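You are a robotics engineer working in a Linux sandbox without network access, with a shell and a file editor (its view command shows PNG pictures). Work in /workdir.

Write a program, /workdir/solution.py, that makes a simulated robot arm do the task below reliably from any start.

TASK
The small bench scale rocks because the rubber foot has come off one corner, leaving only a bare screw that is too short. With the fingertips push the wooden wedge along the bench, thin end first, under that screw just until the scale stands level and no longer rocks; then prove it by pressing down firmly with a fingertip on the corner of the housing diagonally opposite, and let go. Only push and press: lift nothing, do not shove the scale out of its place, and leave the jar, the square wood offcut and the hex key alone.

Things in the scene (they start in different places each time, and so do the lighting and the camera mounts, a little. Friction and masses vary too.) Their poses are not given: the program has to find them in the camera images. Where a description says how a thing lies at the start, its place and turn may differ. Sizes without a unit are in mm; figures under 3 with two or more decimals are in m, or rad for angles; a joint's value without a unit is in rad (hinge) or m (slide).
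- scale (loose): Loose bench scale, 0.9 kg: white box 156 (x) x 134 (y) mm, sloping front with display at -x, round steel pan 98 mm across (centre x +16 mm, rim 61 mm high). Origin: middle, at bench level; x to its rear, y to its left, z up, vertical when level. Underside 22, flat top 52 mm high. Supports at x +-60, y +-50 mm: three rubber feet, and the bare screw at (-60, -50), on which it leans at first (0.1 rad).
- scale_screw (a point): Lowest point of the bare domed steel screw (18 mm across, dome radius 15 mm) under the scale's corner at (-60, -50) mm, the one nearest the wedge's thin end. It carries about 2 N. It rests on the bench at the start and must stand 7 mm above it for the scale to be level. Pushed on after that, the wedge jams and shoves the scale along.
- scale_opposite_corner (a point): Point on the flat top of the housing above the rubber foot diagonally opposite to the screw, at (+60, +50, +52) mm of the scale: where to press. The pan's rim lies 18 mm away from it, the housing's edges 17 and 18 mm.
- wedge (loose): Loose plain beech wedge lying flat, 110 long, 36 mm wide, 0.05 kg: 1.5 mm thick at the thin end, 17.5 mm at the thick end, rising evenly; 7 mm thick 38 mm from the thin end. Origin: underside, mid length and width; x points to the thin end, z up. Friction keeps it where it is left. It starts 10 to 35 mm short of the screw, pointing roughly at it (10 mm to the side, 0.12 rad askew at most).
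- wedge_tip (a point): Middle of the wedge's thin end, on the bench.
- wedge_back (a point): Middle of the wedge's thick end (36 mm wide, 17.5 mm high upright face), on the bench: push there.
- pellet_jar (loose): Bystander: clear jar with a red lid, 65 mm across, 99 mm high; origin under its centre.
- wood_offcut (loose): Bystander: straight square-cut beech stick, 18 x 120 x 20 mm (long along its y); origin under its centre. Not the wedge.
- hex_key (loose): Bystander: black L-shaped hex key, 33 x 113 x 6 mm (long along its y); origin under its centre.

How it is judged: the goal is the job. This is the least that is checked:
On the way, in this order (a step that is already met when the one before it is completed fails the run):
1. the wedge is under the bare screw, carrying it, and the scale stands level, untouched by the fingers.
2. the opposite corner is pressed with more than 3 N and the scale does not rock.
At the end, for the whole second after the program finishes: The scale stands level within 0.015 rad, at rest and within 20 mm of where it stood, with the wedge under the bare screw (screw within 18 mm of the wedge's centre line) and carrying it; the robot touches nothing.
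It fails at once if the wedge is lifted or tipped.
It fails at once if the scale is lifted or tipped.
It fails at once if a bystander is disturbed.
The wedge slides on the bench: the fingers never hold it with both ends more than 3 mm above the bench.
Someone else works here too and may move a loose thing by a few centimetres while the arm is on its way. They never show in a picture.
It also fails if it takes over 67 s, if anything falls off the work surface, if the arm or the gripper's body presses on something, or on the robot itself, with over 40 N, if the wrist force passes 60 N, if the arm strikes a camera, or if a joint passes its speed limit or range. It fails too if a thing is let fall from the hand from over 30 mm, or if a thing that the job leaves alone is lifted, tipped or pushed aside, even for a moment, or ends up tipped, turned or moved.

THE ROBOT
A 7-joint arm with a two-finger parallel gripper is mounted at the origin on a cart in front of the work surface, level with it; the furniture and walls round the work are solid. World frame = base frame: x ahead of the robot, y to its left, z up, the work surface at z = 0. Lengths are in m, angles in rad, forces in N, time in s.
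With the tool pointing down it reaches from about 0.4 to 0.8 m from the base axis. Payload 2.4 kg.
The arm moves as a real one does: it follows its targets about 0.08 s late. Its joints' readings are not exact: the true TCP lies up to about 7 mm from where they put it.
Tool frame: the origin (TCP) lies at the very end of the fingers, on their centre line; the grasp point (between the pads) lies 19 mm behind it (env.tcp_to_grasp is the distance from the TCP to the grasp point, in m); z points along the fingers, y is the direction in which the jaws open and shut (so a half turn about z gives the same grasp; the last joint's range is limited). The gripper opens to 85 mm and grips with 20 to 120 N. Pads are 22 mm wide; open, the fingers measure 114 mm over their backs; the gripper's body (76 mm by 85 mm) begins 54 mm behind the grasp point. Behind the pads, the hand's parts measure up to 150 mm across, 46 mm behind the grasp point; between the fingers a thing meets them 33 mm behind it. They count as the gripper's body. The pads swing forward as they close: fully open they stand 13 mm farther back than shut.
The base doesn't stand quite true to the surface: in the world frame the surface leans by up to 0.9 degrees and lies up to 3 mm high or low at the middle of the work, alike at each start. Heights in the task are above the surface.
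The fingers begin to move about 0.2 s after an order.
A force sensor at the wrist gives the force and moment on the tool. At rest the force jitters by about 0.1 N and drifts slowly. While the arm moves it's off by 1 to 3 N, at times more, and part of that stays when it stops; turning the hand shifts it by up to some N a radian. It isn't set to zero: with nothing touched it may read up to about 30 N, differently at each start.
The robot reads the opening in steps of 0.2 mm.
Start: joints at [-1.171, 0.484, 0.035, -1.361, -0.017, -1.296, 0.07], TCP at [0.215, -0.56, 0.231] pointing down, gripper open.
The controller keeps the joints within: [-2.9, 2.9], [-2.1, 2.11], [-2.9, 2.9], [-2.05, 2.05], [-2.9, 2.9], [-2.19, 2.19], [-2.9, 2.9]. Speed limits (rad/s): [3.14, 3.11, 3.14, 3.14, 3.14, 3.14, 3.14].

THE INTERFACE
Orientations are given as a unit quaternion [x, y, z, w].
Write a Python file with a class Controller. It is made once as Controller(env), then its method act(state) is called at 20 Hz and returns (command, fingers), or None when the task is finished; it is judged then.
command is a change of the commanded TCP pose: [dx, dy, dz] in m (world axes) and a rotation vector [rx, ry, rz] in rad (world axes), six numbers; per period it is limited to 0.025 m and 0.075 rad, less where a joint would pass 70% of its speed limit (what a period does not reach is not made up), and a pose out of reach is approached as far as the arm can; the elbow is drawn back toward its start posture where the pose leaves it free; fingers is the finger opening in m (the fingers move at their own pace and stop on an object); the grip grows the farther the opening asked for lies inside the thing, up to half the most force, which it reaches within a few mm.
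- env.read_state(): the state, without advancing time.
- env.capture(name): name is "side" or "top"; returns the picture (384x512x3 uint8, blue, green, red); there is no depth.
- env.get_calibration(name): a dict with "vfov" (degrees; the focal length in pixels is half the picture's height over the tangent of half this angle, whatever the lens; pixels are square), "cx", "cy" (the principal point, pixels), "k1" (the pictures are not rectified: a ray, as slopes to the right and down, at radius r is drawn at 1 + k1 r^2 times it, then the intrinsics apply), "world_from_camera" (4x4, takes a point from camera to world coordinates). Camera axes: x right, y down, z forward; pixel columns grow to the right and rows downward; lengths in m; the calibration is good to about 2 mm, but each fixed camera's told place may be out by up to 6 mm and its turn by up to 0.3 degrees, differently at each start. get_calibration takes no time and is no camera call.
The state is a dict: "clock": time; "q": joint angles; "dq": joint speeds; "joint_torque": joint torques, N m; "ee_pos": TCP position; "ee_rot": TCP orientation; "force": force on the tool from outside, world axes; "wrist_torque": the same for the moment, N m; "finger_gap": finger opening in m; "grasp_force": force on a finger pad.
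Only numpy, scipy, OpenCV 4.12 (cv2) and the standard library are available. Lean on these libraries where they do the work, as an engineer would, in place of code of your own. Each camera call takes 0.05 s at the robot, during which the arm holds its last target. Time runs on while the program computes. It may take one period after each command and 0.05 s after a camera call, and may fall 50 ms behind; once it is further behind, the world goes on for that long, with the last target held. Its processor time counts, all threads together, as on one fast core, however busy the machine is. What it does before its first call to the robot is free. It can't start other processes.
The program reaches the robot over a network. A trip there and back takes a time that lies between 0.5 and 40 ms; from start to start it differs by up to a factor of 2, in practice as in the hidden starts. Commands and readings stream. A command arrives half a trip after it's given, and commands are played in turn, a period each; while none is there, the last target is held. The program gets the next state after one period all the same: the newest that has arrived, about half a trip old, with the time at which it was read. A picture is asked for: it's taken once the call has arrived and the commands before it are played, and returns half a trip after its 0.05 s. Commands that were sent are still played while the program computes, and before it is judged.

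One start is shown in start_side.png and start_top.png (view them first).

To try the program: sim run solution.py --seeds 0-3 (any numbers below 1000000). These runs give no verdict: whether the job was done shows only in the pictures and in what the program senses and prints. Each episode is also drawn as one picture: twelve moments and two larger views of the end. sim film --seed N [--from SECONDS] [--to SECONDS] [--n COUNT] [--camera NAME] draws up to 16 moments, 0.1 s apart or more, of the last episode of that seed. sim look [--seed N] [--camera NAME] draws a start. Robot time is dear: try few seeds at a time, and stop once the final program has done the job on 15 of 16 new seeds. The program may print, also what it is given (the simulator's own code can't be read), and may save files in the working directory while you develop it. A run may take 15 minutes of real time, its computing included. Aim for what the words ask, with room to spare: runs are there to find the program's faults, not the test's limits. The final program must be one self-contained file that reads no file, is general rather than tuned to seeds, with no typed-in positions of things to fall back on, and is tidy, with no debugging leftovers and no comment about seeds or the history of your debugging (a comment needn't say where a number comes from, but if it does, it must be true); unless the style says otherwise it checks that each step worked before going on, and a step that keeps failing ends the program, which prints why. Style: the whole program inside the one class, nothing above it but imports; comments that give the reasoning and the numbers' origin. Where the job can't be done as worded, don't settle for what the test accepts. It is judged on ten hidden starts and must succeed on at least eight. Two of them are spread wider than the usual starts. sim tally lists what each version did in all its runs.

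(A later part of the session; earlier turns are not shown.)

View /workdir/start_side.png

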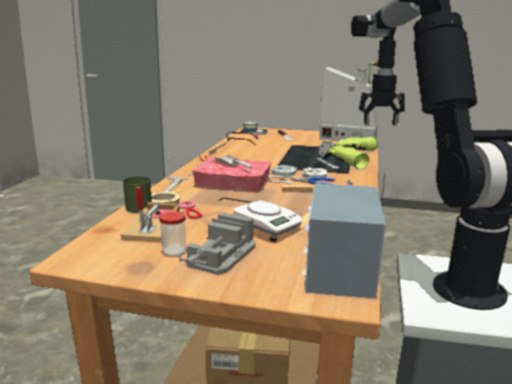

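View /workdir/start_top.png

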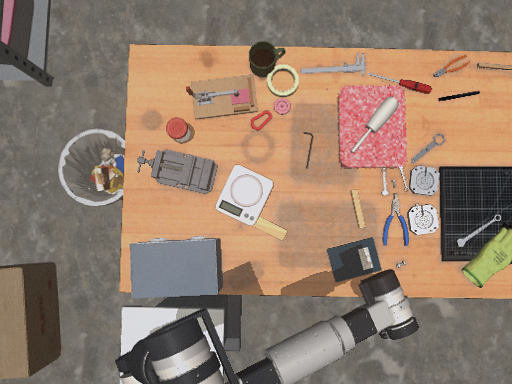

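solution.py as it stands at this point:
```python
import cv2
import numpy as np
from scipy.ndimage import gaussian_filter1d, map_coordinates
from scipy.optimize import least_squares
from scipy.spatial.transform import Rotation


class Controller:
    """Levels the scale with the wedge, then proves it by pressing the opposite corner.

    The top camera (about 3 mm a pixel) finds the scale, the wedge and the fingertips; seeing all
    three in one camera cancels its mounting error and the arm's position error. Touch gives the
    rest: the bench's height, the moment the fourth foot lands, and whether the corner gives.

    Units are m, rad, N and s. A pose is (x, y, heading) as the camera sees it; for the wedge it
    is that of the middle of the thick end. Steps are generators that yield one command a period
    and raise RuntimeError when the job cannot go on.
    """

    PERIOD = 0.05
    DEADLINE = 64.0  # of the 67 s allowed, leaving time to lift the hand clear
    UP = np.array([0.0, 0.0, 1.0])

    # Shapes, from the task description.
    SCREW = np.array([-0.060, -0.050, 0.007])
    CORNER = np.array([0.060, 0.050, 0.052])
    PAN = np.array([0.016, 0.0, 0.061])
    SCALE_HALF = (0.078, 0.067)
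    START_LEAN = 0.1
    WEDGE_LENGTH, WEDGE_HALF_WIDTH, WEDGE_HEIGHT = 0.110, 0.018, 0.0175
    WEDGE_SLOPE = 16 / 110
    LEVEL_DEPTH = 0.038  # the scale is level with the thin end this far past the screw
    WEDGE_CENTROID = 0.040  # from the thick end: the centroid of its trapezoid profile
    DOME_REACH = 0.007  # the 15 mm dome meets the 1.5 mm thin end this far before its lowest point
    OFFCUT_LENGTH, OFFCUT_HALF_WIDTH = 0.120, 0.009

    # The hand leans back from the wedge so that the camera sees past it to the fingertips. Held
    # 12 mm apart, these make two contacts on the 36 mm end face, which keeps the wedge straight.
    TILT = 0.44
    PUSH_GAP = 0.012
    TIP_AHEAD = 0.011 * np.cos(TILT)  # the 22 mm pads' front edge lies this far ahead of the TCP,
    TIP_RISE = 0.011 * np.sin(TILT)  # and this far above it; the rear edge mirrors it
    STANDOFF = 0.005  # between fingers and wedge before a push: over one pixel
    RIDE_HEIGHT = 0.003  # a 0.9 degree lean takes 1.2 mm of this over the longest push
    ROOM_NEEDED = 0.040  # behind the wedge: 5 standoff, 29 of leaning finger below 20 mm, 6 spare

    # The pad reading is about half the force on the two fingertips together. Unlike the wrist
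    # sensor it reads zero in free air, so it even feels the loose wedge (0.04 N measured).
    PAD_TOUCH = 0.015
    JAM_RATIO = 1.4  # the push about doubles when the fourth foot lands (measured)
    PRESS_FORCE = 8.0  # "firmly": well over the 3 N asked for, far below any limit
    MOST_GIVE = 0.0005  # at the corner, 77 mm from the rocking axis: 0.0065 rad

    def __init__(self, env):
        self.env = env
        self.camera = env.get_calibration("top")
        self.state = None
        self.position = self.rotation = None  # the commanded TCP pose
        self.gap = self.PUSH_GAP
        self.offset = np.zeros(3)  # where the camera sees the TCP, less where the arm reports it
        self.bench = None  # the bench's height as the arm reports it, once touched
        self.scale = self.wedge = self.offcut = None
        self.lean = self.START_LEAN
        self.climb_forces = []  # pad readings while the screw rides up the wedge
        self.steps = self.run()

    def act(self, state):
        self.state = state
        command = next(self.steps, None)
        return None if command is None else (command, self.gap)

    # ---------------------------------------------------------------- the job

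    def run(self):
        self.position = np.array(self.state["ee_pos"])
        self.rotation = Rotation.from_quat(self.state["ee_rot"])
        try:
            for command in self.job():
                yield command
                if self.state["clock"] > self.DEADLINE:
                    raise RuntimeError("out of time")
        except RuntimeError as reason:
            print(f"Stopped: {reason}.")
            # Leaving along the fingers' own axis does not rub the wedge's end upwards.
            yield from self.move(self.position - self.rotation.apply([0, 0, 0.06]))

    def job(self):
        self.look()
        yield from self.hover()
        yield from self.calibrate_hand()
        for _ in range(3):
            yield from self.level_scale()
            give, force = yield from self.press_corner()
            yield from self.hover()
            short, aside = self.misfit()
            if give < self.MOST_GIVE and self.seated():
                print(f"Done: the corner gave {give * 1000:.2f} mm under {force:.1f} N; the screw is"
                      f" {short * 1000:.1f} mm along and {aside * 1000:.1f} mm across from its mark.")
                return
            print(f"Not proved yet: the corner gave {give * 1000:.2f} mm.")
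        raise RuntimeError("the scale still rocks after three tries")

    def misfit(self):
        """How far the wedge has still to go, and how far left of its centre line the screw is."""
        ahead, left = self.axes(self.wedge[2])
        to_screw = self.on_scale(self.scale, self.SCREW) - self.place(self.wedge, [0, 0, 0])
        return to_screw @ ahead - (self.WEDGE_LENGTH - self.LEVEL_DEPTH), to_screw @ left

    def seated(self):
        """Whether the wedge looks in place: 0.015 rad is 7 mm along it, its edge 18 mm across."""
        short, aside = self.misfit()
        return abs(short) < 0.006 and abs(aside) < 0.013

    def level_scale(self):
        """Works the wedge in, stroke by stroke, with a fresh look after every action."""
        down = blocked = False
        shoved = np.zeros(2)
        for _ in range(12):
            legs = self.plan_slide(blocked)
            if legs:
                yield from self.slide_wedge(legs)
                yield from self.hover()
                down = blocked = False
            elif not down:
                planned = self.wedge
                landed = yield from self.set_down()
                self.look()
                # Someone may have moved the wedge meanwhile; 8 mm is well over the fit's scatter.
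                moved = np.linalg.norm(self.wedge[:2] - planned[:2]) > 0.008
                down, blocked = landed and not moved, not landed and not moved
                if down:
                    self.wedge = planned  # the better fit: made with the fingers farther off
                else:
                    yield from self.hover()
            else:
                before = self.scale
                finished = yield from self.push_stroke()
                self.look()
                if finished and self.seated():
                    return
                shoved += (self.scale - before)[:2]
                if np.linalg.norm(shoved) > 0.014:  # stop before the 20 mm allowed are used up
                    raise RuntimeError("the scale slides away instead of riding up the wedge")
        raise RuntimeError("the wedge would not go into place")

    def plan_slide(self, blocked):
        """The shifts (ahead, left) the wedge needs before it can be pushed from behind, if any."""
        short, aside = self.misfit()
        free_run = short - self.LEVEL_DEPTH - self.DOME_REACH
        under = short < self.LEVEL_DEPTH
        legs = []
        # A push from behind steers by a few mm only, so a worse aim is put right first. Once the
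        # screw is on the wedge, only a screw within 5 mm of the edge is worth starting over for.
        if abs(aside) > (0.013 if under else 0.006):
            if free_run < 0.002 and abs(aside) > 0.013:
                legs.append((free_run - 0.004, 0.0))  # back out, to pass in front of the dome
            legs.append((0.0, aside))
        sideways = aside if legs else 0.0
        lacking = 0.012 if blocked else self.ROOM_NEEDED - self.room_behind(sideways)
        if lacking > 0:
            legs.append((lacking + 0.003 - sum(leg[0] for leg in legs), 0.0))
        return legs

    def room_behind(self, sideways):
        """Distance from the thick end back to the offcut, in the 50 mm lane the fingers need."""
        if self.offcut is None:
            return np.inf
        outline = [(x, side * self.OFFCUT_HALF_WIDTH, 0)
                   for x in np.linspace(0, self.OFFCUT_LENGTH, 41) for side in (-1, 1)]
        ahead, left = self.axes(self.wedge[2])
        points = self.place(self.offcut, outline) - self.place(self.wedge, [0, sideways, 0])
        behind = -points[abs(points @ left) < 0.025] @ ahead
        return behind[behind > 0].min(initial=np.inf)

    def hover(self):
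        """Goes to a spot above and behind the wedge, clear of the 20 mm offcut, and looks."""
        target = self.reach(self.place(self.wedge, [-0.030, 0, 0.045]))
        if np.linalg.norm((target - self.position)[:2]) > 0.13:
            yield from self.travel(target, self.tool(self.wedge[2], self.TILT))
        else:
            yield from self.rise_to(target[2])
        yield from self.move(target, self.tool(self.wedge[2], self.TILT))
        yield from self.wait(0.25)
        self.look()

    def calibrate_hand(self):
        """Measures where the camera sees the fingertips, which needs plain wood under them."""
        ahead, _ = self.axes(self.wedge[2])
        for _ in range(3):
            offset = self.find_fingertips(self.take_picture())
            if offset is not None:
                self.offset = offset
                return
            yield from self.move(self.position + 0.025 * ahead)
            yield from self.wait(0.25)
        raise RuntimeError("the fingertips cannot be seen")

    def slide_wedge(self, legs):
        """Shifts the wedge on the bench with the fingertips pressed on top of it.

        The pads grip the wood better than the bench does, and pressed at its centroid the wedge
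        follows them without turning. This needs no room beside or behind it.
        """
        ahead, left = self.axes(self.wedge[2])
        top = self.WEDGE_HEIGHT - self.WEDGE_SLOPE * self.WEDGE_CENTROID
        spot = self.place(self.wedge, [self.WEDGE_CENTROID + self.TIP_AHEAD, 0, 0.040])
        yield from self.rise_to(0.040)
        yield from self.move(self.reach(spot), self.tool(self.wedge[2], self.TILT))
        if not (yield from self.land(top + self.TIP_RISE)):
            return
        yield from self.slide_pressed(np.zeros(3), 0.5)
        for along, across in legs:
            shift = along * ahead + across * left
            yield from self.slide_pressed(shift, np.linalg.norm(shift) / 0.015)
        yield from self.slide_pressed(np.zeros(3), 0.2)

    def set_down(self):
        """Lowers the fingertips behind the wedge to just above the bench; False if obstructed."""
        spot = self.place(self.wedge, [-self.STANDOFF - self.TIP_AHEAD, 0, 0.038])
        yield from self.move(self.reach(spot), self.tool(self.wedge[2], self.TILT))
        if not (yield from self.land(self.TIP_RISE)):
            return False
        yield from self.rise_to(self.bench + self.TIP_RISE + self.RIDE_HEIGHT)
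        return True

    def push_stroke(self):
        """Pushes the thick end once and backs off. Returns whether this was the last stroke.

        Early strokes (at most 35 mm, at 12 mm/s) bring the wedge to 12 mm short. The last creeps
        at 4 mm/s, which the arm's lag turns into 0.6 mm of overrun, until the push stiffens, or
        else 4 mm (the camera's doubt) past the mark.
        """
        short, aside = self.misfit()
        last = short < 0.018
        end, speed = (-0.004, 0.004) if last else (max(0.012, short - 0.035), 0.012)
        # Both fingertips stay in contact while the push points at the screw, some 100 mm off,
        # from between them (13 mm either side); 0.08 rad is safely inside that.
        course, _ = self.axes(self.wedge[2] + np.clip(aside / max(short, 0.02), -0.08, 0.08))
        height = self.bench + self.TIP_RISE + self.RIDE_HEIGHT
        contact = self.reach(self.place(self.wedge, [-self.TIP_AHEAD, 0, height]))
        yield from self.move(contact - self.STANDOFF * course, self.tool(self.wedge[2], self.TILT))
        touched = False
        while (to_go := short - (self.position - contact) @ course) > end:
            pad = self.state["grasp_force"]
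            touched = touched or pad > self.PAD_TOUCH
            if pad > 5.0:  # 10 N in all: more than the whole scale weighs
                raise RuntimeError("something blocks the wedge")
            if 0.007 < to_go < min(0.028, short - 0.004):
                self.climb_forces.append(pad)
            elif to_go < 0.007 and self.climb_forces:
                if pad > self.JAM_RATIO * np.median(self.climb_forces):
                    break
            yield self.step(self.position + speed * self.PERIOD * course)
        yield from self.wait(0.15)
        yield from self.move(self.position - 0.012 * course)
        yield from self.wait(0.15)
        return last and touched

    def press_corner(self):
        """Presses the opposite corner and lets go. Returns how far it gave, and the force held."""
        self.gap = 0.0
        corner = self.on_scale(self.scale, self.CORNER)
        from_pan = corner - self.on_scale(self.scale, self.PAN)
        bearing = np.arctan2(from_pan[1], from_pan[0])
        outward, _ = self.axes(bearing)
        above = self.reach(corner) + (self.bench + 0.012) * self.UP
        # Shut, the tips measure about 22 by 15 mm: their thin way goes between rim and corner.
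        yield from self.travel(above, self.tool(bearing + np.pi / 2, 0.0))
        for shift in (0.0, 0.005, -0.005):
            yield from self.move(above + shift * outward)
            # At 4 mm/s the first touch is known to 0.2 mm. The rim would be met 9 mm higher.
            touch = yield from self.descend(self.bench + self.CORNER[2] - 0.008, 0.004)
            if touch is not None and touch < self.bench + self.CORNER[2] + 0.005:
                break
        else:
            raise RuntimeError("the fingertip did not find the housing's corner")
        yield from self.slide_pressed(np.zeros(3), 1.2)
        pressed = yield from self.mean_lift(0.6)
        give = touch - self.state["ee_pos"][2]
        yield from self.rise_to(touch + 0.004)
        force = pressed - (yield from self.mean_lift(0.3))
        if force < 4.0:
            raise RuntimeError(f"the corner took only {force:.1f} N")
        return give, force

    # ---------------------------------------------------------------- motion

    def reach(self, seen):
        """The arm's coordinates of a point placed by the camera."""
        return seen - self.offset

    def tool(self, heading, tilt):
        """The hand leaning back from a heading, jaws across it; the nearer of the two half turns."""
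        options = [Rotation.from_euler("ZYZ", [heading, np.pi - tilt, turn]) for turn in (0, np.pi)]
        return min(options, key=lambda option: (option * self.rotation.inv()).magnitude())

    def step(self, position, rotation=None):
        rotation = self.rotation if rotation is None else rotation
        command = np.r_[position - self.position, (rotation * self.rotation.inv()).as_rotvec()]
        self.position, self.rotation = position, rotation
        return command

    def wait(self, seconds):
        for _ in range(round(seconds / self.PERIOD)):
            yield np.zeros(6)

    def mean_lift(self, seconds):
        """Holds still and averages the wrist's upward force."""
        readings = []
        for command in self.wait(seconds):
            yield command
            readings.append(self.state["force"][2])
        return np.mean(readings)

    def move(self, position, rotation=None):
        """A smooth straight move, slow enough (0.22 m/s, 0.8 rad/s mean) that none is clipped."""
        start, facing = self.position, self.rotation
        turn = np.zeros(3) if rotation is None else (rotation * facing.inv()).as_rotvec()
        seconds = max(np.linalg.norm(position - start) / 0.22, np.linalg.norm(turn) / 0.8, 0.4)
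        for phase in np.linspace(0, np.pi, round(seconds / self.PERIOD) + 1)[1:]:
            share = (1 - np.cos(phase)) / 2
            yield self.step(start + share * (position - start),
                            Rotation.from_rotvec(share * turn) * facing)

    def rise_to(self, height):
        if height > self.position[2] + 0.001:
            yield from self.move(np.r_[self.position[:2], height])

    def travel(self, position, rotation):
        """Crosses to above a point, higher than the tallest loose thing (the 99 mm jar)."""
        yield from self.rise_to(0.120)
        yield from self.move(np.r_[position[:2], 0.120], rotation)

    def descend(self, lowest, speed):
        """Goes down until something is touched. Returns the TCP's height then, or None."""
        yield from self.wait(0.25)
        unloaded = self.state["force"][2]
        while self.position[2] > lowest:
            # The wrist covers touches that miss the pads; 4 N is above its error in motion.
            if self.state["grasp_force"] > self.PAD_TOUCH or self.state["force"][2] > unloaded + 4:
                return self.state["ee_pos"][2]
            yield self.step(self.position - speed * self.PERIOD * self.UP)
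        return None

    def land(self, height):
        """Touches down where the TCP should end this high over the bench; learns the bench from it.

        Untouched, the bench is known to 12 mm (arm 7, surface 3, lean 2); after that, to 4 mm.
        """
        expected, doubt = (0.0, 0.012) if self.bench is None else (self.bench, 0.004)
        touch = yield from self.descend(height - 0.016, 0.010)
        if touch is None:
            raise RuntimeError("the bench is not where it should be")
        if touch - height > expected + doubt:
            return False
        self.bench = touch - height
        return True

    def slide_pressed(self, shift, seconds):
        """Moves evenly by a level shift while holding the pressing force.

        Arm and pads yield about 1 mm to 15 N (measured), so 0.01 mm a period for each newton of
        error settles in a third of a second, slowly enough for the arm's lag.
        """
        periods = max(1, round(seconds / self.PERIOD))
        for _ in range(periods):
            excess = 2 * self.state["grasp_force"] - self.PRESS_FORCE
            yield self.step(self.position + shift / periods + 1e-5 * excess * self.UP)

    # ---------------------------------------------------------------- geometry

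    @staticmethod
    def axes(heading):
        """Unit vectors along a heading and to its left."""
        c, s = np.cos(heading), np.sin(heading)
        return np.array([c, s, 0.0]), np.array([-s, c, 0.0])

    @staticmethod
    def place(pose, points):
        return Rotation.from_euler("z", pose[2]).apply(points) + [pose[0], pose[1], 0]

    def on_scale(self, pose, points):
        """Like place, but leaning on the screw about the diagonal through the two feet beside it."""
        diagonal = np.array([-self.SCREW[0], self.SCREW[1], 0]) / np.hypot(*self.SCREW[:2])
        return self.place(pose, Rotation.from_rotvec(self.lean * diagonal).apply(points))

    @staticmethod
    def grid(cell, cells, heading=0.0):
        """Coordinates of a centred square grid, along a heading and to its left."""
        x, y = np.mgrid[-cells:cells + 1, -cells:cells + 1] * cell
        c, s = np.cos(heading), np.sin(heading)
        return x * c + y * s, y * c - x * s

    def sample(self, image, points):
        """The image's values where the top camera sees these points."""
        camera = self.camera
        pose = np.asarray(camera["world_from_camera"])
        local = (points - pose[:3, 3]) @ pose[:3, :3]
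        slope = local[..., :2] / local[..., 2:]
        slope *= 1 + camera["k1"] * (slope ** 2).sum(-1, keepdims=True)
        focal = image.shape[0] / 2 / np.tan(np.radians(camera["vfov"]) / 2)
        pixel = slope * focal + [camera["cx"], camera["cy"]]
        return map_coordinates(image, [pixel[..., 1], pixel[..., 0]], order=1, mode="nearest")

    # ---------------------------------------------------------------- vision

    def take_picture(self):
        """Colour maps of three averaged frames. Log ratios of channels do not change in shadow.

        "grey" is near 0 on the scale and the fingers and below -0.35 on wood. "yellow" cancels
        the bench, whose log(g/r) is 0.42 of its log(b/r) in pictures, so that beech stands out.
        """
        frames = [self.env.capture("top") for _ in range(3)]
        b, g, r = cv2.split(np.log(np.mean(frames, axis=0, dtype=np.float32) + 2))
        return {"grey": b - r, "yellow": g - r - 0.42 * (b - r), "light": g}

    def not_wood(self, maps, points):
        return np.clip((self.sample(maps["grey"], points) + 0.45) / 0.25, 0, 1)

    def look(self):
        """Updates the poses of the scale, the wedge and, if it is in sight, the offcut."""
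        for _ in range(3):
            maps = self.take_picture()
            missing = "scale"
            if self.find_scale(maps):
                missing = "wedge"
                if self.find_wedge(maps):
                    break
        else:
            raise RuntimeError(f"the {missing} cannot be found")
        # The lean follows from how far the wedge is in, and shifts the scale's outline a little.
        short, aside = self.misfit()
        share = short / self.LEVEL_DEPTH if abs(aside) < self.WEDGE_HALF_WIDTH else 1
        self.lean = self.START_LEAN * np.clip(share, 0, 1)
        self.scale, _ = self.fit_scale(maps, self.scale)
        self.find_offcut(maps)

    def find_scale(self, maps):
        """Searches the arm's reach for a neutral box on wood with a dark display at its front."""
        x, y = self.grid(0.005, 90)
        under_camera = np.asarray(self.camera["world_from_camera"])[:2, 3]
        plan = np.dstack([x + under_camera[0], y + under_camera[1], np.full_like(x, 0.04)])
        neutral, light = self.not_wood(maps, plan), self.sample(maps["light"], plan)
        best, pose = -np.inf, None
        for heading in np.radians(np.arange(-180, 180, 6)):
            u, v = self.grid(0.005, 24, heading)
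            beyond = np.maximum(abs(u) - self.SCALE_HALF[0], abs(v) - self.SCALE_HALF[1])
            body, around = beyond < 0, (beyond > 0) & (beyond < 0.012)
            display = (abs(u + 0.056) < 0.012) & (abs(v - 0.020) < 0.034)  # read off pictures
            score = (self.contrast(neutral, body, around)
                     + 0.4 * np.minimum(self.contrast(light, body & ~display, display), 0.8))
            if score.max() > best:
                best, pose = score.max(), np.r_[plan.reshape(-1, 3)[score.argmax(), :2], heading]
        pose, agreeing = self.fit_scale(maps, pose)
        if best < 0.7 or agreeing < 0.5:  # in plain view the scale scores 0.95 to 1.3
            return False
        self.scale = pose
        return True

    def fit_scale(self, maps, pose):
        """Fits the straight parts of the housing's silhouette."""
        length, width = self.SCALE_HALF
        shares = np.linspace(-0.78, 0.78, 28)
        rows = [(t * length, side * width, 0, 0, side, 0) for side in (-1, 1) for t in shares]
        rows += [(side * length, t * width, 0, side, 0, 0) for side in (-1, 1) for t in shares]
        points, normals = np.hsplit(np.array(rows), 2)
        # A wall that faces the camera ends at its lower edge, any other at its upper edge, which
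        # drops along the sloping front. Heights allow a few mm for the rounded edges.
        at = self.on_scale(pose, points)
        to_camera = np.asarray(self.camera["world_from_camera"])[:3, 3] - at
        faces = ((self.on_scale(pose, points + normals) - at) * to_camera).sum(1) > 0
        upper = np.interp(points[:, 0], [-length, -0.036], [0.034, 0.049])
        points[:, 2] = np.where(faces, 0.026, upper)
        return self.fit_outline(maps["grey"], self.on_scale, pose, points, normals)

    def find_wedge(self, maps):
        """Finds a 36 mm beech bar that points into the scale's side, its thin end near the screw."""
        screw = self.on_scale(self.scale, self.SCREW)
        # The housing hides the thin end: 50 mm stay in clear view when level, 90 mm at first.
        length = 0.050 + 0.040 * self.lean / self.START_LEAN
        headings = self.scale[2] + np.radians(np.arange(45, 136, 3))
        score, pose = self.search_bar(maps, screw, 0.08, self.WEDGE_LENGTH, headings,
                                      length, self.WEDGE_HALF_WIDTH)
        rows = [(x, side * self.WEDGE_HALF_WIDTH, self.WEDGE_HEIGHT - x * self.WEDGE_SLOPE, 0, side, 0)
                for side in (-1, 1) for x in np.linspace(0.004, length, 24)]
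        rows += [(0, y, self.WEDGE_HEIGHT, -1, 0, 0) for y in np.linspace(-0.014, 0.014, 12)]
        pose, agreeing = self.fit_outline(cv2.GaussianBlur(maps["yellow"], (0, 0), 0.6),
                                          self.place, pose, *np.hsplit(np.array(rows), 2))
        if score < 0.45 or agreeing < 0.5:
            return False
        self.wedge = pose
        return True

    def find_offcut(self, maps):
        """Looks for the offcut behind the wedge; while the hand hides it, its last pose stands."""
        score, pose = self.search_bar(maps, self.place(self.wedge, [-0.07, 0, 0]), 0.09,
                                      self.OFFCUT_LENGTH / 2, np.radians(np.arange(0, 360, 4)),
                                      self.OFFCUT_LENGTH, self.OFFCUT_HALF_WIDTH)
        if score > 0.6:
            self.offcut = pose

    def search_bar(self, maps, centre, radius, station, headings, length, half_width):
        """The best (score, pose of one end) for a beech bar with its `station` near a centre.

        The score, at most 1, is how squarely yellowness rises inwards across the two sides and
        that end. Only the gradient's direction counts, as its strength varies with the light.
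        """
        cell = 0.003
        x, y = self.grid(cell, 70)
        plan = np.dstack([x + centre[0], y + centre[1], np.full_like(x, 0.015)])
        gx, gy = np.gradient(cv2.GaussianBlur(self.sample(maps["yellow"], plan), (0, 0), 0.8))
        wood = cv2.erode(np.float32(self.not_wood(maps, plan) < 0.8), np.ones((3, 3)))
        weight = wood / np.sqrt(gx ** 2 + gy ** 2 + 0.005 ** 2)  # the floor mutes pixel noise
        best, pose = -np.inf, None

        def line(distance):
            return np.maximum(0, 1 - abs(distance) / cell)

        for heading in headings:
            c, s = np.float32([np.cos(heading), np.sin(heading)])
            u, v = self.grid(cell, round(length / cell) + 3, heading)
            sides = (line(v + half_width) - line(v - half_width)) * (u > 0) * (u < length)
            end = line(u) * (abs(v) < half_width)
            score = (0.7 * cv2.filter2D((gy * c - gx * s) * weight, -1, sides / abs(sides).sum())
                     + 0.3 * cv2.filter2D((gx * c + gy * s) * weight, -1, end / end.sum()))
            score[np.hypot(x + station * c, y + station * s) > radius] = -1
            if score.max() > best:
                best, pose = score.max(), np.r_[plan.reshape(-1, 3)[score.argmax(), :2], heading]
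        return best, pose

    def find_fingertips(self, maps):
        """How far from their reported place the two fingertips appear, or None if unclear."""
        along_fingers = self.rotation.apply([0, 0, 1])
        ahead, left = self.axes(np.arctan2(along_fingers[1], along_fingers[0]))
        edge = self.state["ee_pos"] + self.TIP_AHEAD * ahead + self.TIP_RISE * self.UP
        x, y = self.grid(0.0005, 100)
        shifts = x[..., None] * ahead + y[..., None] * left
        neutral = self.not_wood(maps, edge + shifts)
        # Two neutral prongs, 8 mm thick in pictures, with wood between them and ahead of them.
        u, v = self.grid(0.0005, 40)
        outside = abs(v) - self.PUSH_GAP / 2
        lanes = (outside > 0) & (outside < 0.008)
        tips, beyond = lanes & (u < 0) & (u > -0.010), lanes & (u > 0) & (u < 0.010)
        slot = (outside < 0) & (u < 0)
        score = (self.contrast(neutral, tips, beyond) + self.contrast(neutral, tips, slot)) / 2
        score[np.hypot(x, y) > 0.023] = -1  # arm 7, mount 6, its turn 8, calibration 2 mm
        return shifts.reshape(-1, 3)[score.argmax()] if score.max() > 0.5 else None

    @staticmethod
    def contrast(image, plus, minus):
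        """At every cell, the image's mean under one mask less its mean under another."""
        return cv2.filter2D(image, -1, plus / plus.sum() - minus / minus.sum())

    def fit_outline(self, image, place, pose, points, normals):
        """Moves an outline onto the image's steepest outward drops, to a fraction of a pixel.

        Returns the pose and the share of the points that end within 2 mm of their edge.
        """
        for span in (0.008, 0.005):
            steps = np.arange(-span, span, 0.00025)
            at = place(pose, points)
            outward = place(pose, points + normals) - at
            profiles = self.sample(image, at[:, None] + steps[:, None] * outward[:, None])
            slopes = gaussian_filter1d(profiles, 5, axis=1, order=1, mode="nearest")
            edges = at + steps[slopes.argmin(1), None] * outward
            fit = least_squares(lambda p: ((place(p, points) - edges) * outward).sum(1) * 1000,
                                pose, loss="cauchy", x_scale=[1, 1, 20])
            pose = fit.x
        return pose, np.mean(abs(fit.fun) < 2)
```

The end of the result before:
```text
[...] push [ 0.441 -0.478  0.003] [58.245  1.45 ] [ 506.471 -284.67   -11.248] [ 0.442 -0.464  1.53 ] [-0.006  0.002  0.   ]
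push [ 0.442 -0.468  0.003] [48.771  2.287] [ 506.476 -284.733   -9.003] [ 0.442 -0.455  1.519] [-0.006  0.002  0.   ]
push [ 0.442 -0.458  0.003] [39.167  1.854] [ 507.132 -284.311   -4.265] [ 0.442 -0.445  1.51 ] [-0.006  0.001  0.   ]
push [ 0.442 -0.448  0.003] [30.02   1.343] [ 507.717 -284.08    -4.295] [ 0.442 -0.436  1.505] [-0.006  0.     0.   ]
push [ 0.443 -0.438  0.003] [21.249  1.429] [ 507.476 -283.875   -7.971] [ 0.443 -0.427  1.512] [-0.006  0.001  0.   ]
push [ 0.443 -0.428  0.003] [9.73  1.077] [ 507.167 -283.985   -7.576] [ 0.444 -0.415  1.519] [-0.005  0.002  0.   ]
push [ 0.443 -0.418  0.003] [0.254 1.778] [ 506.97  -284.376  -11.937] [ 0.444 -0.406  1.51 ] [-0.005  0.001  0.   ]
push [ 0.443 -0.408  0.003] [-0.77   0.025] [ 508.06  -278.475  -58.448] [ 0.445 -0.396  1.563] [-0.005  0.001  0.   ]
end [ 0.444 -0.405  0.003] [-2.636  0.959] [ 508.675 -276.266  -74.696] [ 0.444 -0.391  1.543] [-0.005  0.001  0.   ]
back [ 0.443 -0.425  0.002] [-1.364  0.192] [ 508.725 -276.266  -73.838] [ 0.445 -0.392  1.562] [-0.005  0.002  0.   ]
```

```bash
cd /workdir; python3 - <<'E'
s=open('solution.py').read()
def rep(a,b):
    global s
    assert s.count(a)==1,a
    s=s.replace(a,b)
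rep('''        self.find_offcut(maps)

''','''        if short > self.LEVEL_DEPTH - 0.010:  # farther in, the wedge has left room enough behind it
            self.find_offcut(maps)

''')
rep('''        x, y = self.grid(0.005, 90)
''','''        if self.scale is not None:  # no need to search while the outline still fits where it was
            pose, agreeing = self.fit_scale(maps, self.scale)
            if agreeing > 0.85:
                self.scale = pose
                return True
        x, y = self.grid(0.005, 90)
''')
rep('''[-0.07, 0, 0]), 0.09,
                                      self.OFFCUT_LENGTH / 2, np.radians(np.arange(0, 360, 4)),
                                      self.OFFCUT_LENGTH, self.OFFCUT_HALF_WIDTH)
        if score > 0.6:''','''[-0.04, 0, 0]), 0.10,
                                      self.OFFCUT_LENGTH / 2, np.radians(np.arange(0, 360, 4)),
                                      self.OFFCUT_LENGTH, self.OFFCUT_HALF_WIDTH, skip_wedge=True)
        if score > 0.68:  # in pictures it scores over 0.72, the bench's grain seldom over 0.68''')
rep("headings, length, half_width):","headings, length, half_width,\n                   skip_wedge=False):")
rep('''        weight = wood /''','''        if skip_wedge:
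            ahead, left = self.axes(self.wedge[2])
            local = plan - self.place(self.wedge, [0, 0, 0])
            wood[(local @ ahead > -0.006) & (abs(local @ left) < self.WEDGE_HALF_WIDTH + 0.006)] = 0
        weight = wood /''')
open('solution.py','w').write(s)
E
cat > dbg.txt <<'E'


import pickle
Base = Controller
class Controller(Base):
    def __init__(s, env):
        super().__init__(env); s.log=[]; s.pics=[]; s.tag=''; s.sb=[]
        np.set_printoptions(precision=1,suppress=True,linewidth=200)
    def act(s, st):
        r=super().act(st); s.log.append((s.tag,st,s.position.copy()))
        if r is None:
            n='d/r_%d.pkl'%abs(s.camera['world_from_camera'][0][3]*1e6); print(n,'offset',s.offset*1e3,'qmax',np.abs([l[1]['q'] for l in s.log]).max(0))
            pickle.dump(dict(log=s.log,pics=s.pics,cal=s.camera,side=s.env.get_calibration('side'),sp=getattr(s,'sp',None)),open(n,'wb'))
        return r
    def take_picture(s):
        m=super().take_picture(); g=m['light']; r=g-m['yellow']-.42*m['grey']
        s.pics.append((s.tag,s.state,np.clip(np.exp(np.dstack([m['grey']+r,g,r]))-1.5,0,255).astype('u1'))); return m
    def search_bar(s,*a,**k):
        r=super().search_bar(*a,**k); s.sb.append(round(float(r[0]),2)); return r
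    def look(s):
        s.sb=[]; super().look()
        print(' %.1f look'%s.state['clock'],s.scale*1e3,s.wedge*1e3,'misfit',np.array(s.misfit())*1e3,s.sb,'room %.0f'%(s.room_behind(0)*1e3))
    def descend(s,*a):
        r=yield from super().descend(*a); print('   touch',r and round(r*1e3,1),'bench',s.bench and round(s.bench*1e3,1)); return r
    def mean_lift(s,t):
        r=yield from super().mean_lift(t)
        if t>.5: s.sp=s.env.capture('side')
        return r
def wrap(n):
    def f(s,*a):
        s.tag=n; i=len(s.log); r=yield from getattr(Base,n)(s,*a); s.tag=''
        p=[l[1]['grasp_force'] for l in s.log[i:]]
        print('  ',n,np.array(a).ravel()*1e3,r,'padmax %.2f'%max(p), ' '.join('%d'%(x*100) for x in np.trim_zeros(p)[::3]) if n=='push_stroke' else ''); return r
    setattr(Controller,n,f)
for n in('slide_wedge','set_down','push_stroke','press_corner'): wrap(n)
E
cat solution.py dbg.txt > dbg.py; sim run dbg.py --seeds 27-28; sim run dbg.py --seeds 71
```

```text
seed 27: ran (39.61 s, 1.72 s of it while the program computed)
  peaks (forces smoothed over 0.04 s; joint_speed as a share of its limit): {'wrist_N': 12.94, 'joint_speed': 0.33}
  printed:
     0.0 look [ 565.2 -278.4 -244.9] [ 470.3 -434.7 1252.9] misfit [51.6 15. ] [0.94, 0.82] room 75
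     2.6 look [ 565.2 -278.4 -244.2] [ 470.2 -434.6 1251.4] misfit [51.5 15. ] [0.93, 0.35] room 75
       touch 10.2 bench None
       slide_wedge [ 0. 15.] None padmax 6.65 
     9.8 look [ 565.2 -278.4 -244.4] [ 457.9 -429.3 1251.2] misfit [50.4  1.8] [0.93, 0.3] room 77
       touch -0.4 bench -6.2
       set_down [] True padmax 3.36 
     15.3 look [ 565.2 -278.4 -244.7] [ 458.2 -428.9 1251.4] misfit [50.   1.9] [0.92, 0.36] room 78
       push_stroke [] False padmax 1.24 8 6 79 123 83 83 82 81 81 80 79 78 77 75 74 72 71 69 67 66 61 9
     20.2 look [ 565.8 -277.7 -244.9] [ 468.4 -394.6 1232.9] misfit [15.   2.1] [0.78] room 114
       push_stroke [] True padmax 1.16 3 53 72 72 72 71 70 69 69 69 69 68 68 68 67 67 67 66 66 66 66 67 67 68 70 73 77 108 115
     26.6 look [ 565.5 -278.1 -244. ] [ 472.2 -379.1 1205.2] misfit [-1.3  2.4] [0.81] room 130
       touch 44.3 bench -5.0
       press_corner [] (np.float64(0.00010350434133753889), np.float64(7.459489092967405)) padmax 3.77 
     38.1 look [ 565.4 -278.2 -244.6] [ 472.6 -379.4 1223.3] misfit [-1.   1.7] [0.92] room 129
    Done: the corner gave 0.10 mm under 7.5 N; the screw is -1.0 mm along and 1.7 mm across from its mark.
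    d/r_433167.pkl offset [ 1.6 -9.5 -0. ] qmax [1.2 0.9 0.3 1.4 0.4 1.5 1. ]
seed 28: ran (42.44 s, 2.07 s of it while the program computed)
  peaks (forces smoothed over 0.04 s; joint_speed as a share of its limit): {'wrist_N': 11.94, 'joint_speed': 0.34}
  printed:
     0.0 look [ 590.  -208.9 -631.1] [ 430.8 -321.6 1047.8] misfit [ 61.7 -16.4] [0.95, 0.29] room inf
     2.7 look [ 590.  -208.9 -631.5] [ 430.9 -321.4 1047.3] misfit [ 61.5 -16.3] [0.96, 0.32] room inf
       touch 10.7 bench None
       slide_wedge [  0.  -16.3] None padmax 6.16 
     10.0 look [ 590.  -208.9 -630.8] [ 443.5 -329.7 1042.4] misfit [62.3 -0.6] [0.94, 0.3] room inf
       touch -0.3 bench -5.7
       set_down [] True padmax 4.33 
     15.5 look [ 590.  -208.9 -630.7] [ 443.5 -329.6 1041.7] misfit [62.2 -0.6] [0.93, 0.29] room inf
       push_stroke [] False padmax 1.05 5 4 4 4 4 4 4 4 4 10 98 61 62 60 60 59 58 57 56 55 54
     20.4 look [ 590.9 -208.8 -631.3] [ 461.7 -299.5 1027.3] misfit [27.7  0.7] [0.89, 0.31] room inf
       push_stroke [] False padmax 0.64 63 58 59 58 53 52 52 51 50 50 26
     23.8 look [ 590.5 -208.8 -632.4] [ 470.1 -285.7 1021.1] misfit [11.5  1.6] [0.84] room inf
       push_stroke [] True padmax 0.92 26 58 54 54 53 52 51 50 50 50 50 50 50 50 50 50 51 52 53 56 59 85 63
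     29.6 look [ 590.3 -208.7 -632.6] [ 476.1 -274.1 1012. ] misfit [-1.5  1.4] [0.86] room inf
       touch 43.6 bench -4.9
       press_corner [] (np.float64(9.718725475869189e-05), np.float64(7.355599591327678)) padmax 3.61 
     40.9 look [ 590.3 -208.7 -632.8] [ 476.2 -274.  1011.9] misfit [-1.6  1.4] [0.93] room inf
    Done: the corner gave 0.10 mm under 7.4 N; the screw is -1.6 mm along and 1.4 mm across from its mark.
    d/r_415832.pkl offset [-1.9  1.7  0. ] qmax [1.2 0.9 0.2 1.7 0.5 1.3 1.3]
seed 27 drawn, picture: /workdir/pics/film_6_27.png
seed 28 drawn, picture: /workdir/pics/film_6_28.png
2 run
seed 71: ran (40.92 s, 1.69 s of it while the program computed)
  peaks (forces smoothed over 0.04 s; joint_speed as a share of its limit): {'wrist_N': 13.22, 'joint_speed': 0.35}
  printed:
     0.0 look [ 574.  -314.8 -251.6] [ 459.5 -484.4 1242.9] misfit [70.7  2.4] [0.87, 0.79] room 31
     2.5 look [ 574.  -314.8 -251.5] [ 459.3 -484.2 1241.4] misfit [70.7  2.4] [0.87, 0.66] room 31
       touch 10.2 bench None
       slide_wedge [11.8  0. ] None padmax 6.65 
     9.5 look [ 574.  -314.8 -251.7] [ 462.  -475.6 1241.7] misfit [61.7  2.2] [0.86, 0.59] room 40
       touch -0.3 bench -6.2
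       set_down [] True padmax 2.53 
     15.0 look [ 574.  -314.8 -251.7] [ 461.6 -475.4 1238.6] misfit [61.6  2.1] [0.84, 0.43] room 41
       push_stroke [] False padmax 1.04 7 5 6 6 6 6 6 6 6 74 65 64 63 61 60 59 58 57 56 55 54 44
     20.0 look [ 574.6 -314.1 -251.8] [ 472.7 -440.3 1221.2] misfit [25.6  2.5] [0.79] room 77
       push_stroke [] False padmax 0.61 8 56 55 54 53 52 51 51 50 48 11
     22.8 look [ 574.4 -314.3 -251.4] [ 477.  -425.7 1204. ] misfit [10.2  3. ] [0.76] room 93
       push_stroke [] True padmax 0.93 0 46 57 58 58 57 57 56 57 56 56 56 56 56 57 58 59 61 64 87 92
     27.9 look [ 574.2 -314.6 -252.1] [ 479.6 -414.7 1163.6] misfit [-1.3  4.4] [0.78] room 104
       touch 44.1 bench -5.0
       press_corner [] (np.float64(0.00011543473434617174), np.float64(7.587777881424114)) padmax 3.65 
     39.4 look [ 574.1 -314.6 -252.5] [ 480.2 -415.  1186.3] misfit [-1.1  3.5] [0.86] room 104
    Done: the corner gave 0.12 mm under 7.6 N; the screw is -1.1 mm along and 3.5 mm across from its mark.
    d/r_411111.pkl offset [-6.8 -4.5  0. ] qmax [1.2 1.  0.3 1.4 0.3 1.6 1.1]
seed 71 drawn, picture: /workdir/pics/film_7_71.png
1 run
```

View /workdir/pics/film_7_71.png

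```bash
cd /workdir; sim tally; cat > a2.py <<'E'
import pickle,sys,cv2,numpy as np
rows=[]
for n in sys.argv[1:]:
    D=pickle.load(open(f'd/r_{n}.pkl','rb'));P=D['pics']
    k=sorted(set(np.linspace(0,len(P)-1,6).round().astype(int)))
    I=[cv2.resize(P[i][2][110:280,205:375],None,fx=1.7,fy=1.7,interpolation=cv2.INTER_CUBIC) for i in k];I+=[I[0]*0]*(6-len(I))
    I.append(cv2.resize(D['sp'][160:250,200:290],I[0].shape[:2],interpolation=cv2.INTER_CUBIC) if D['sp'] is not None else I[0]*0)
    rows.append(np.hstack(I))
cv2.imwrite('z.png',np.vstack(rows))
E
python3 a2.py 433167 415832 411111
```

View /workdir/z.png

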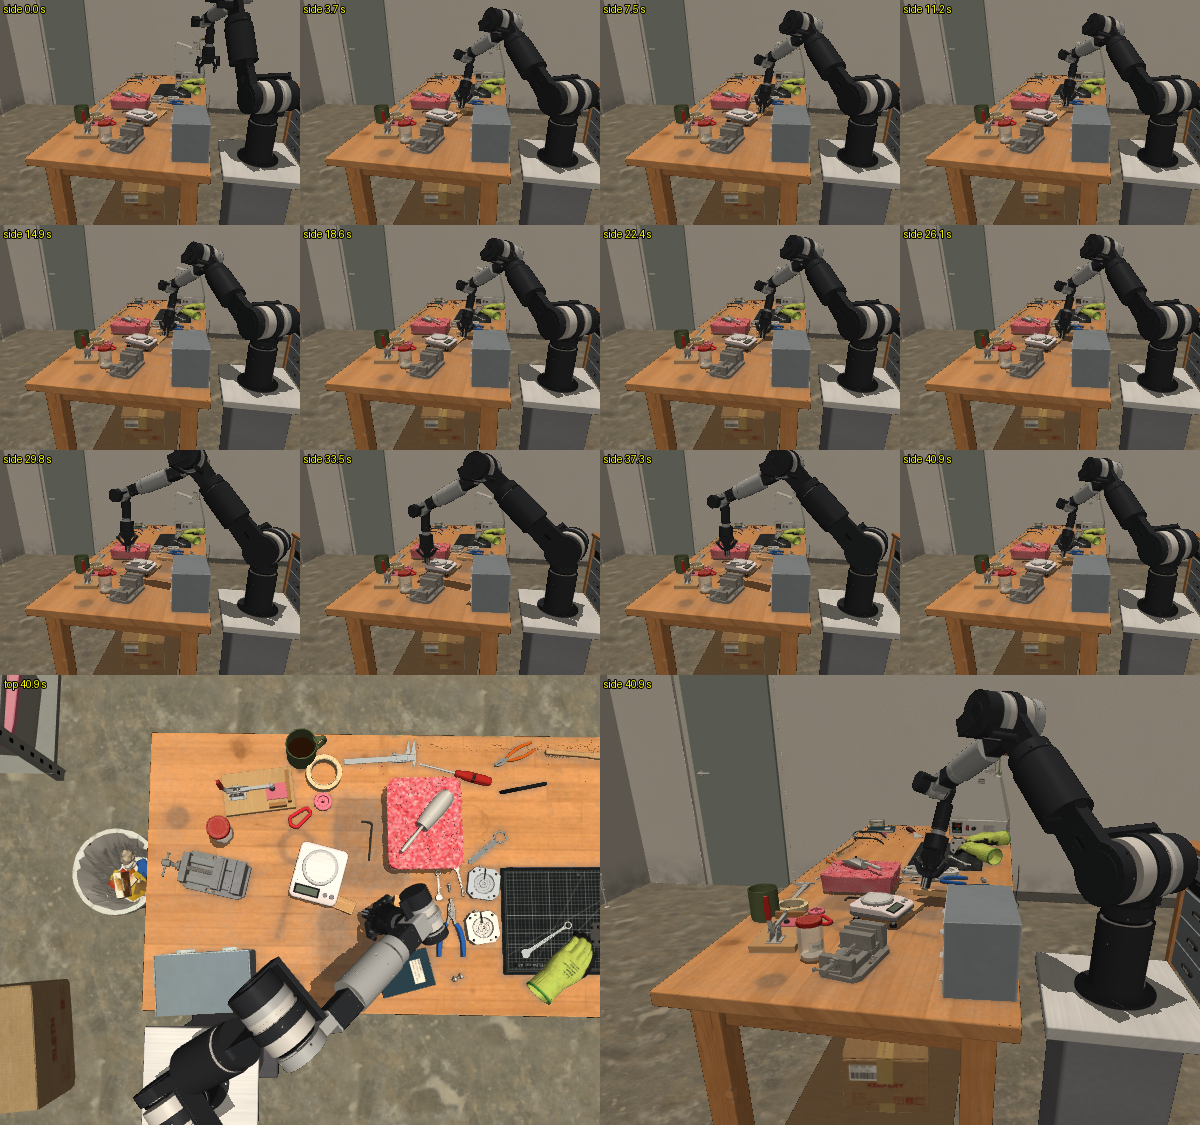

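```text
version 1, probe0.py: 3 runs, on seeds 0-2; peak wrist force 0 N, highest fall 0 mm, largest shift of a thing to be left alone 0 mm
version 2, probe1.py: 1 runs, on seeds 1; peak wrist force 8 N, highest fall 0 mm, largest shift of a thing to be left alone 14 mm
version 3, dbg.py: 3 runs, on seeds 27-28,71; peak wrist force 13 N, highest fall 0 mm, largest shift of a thing to be left alone 6 mm
The program as it stands hasn't run.
```

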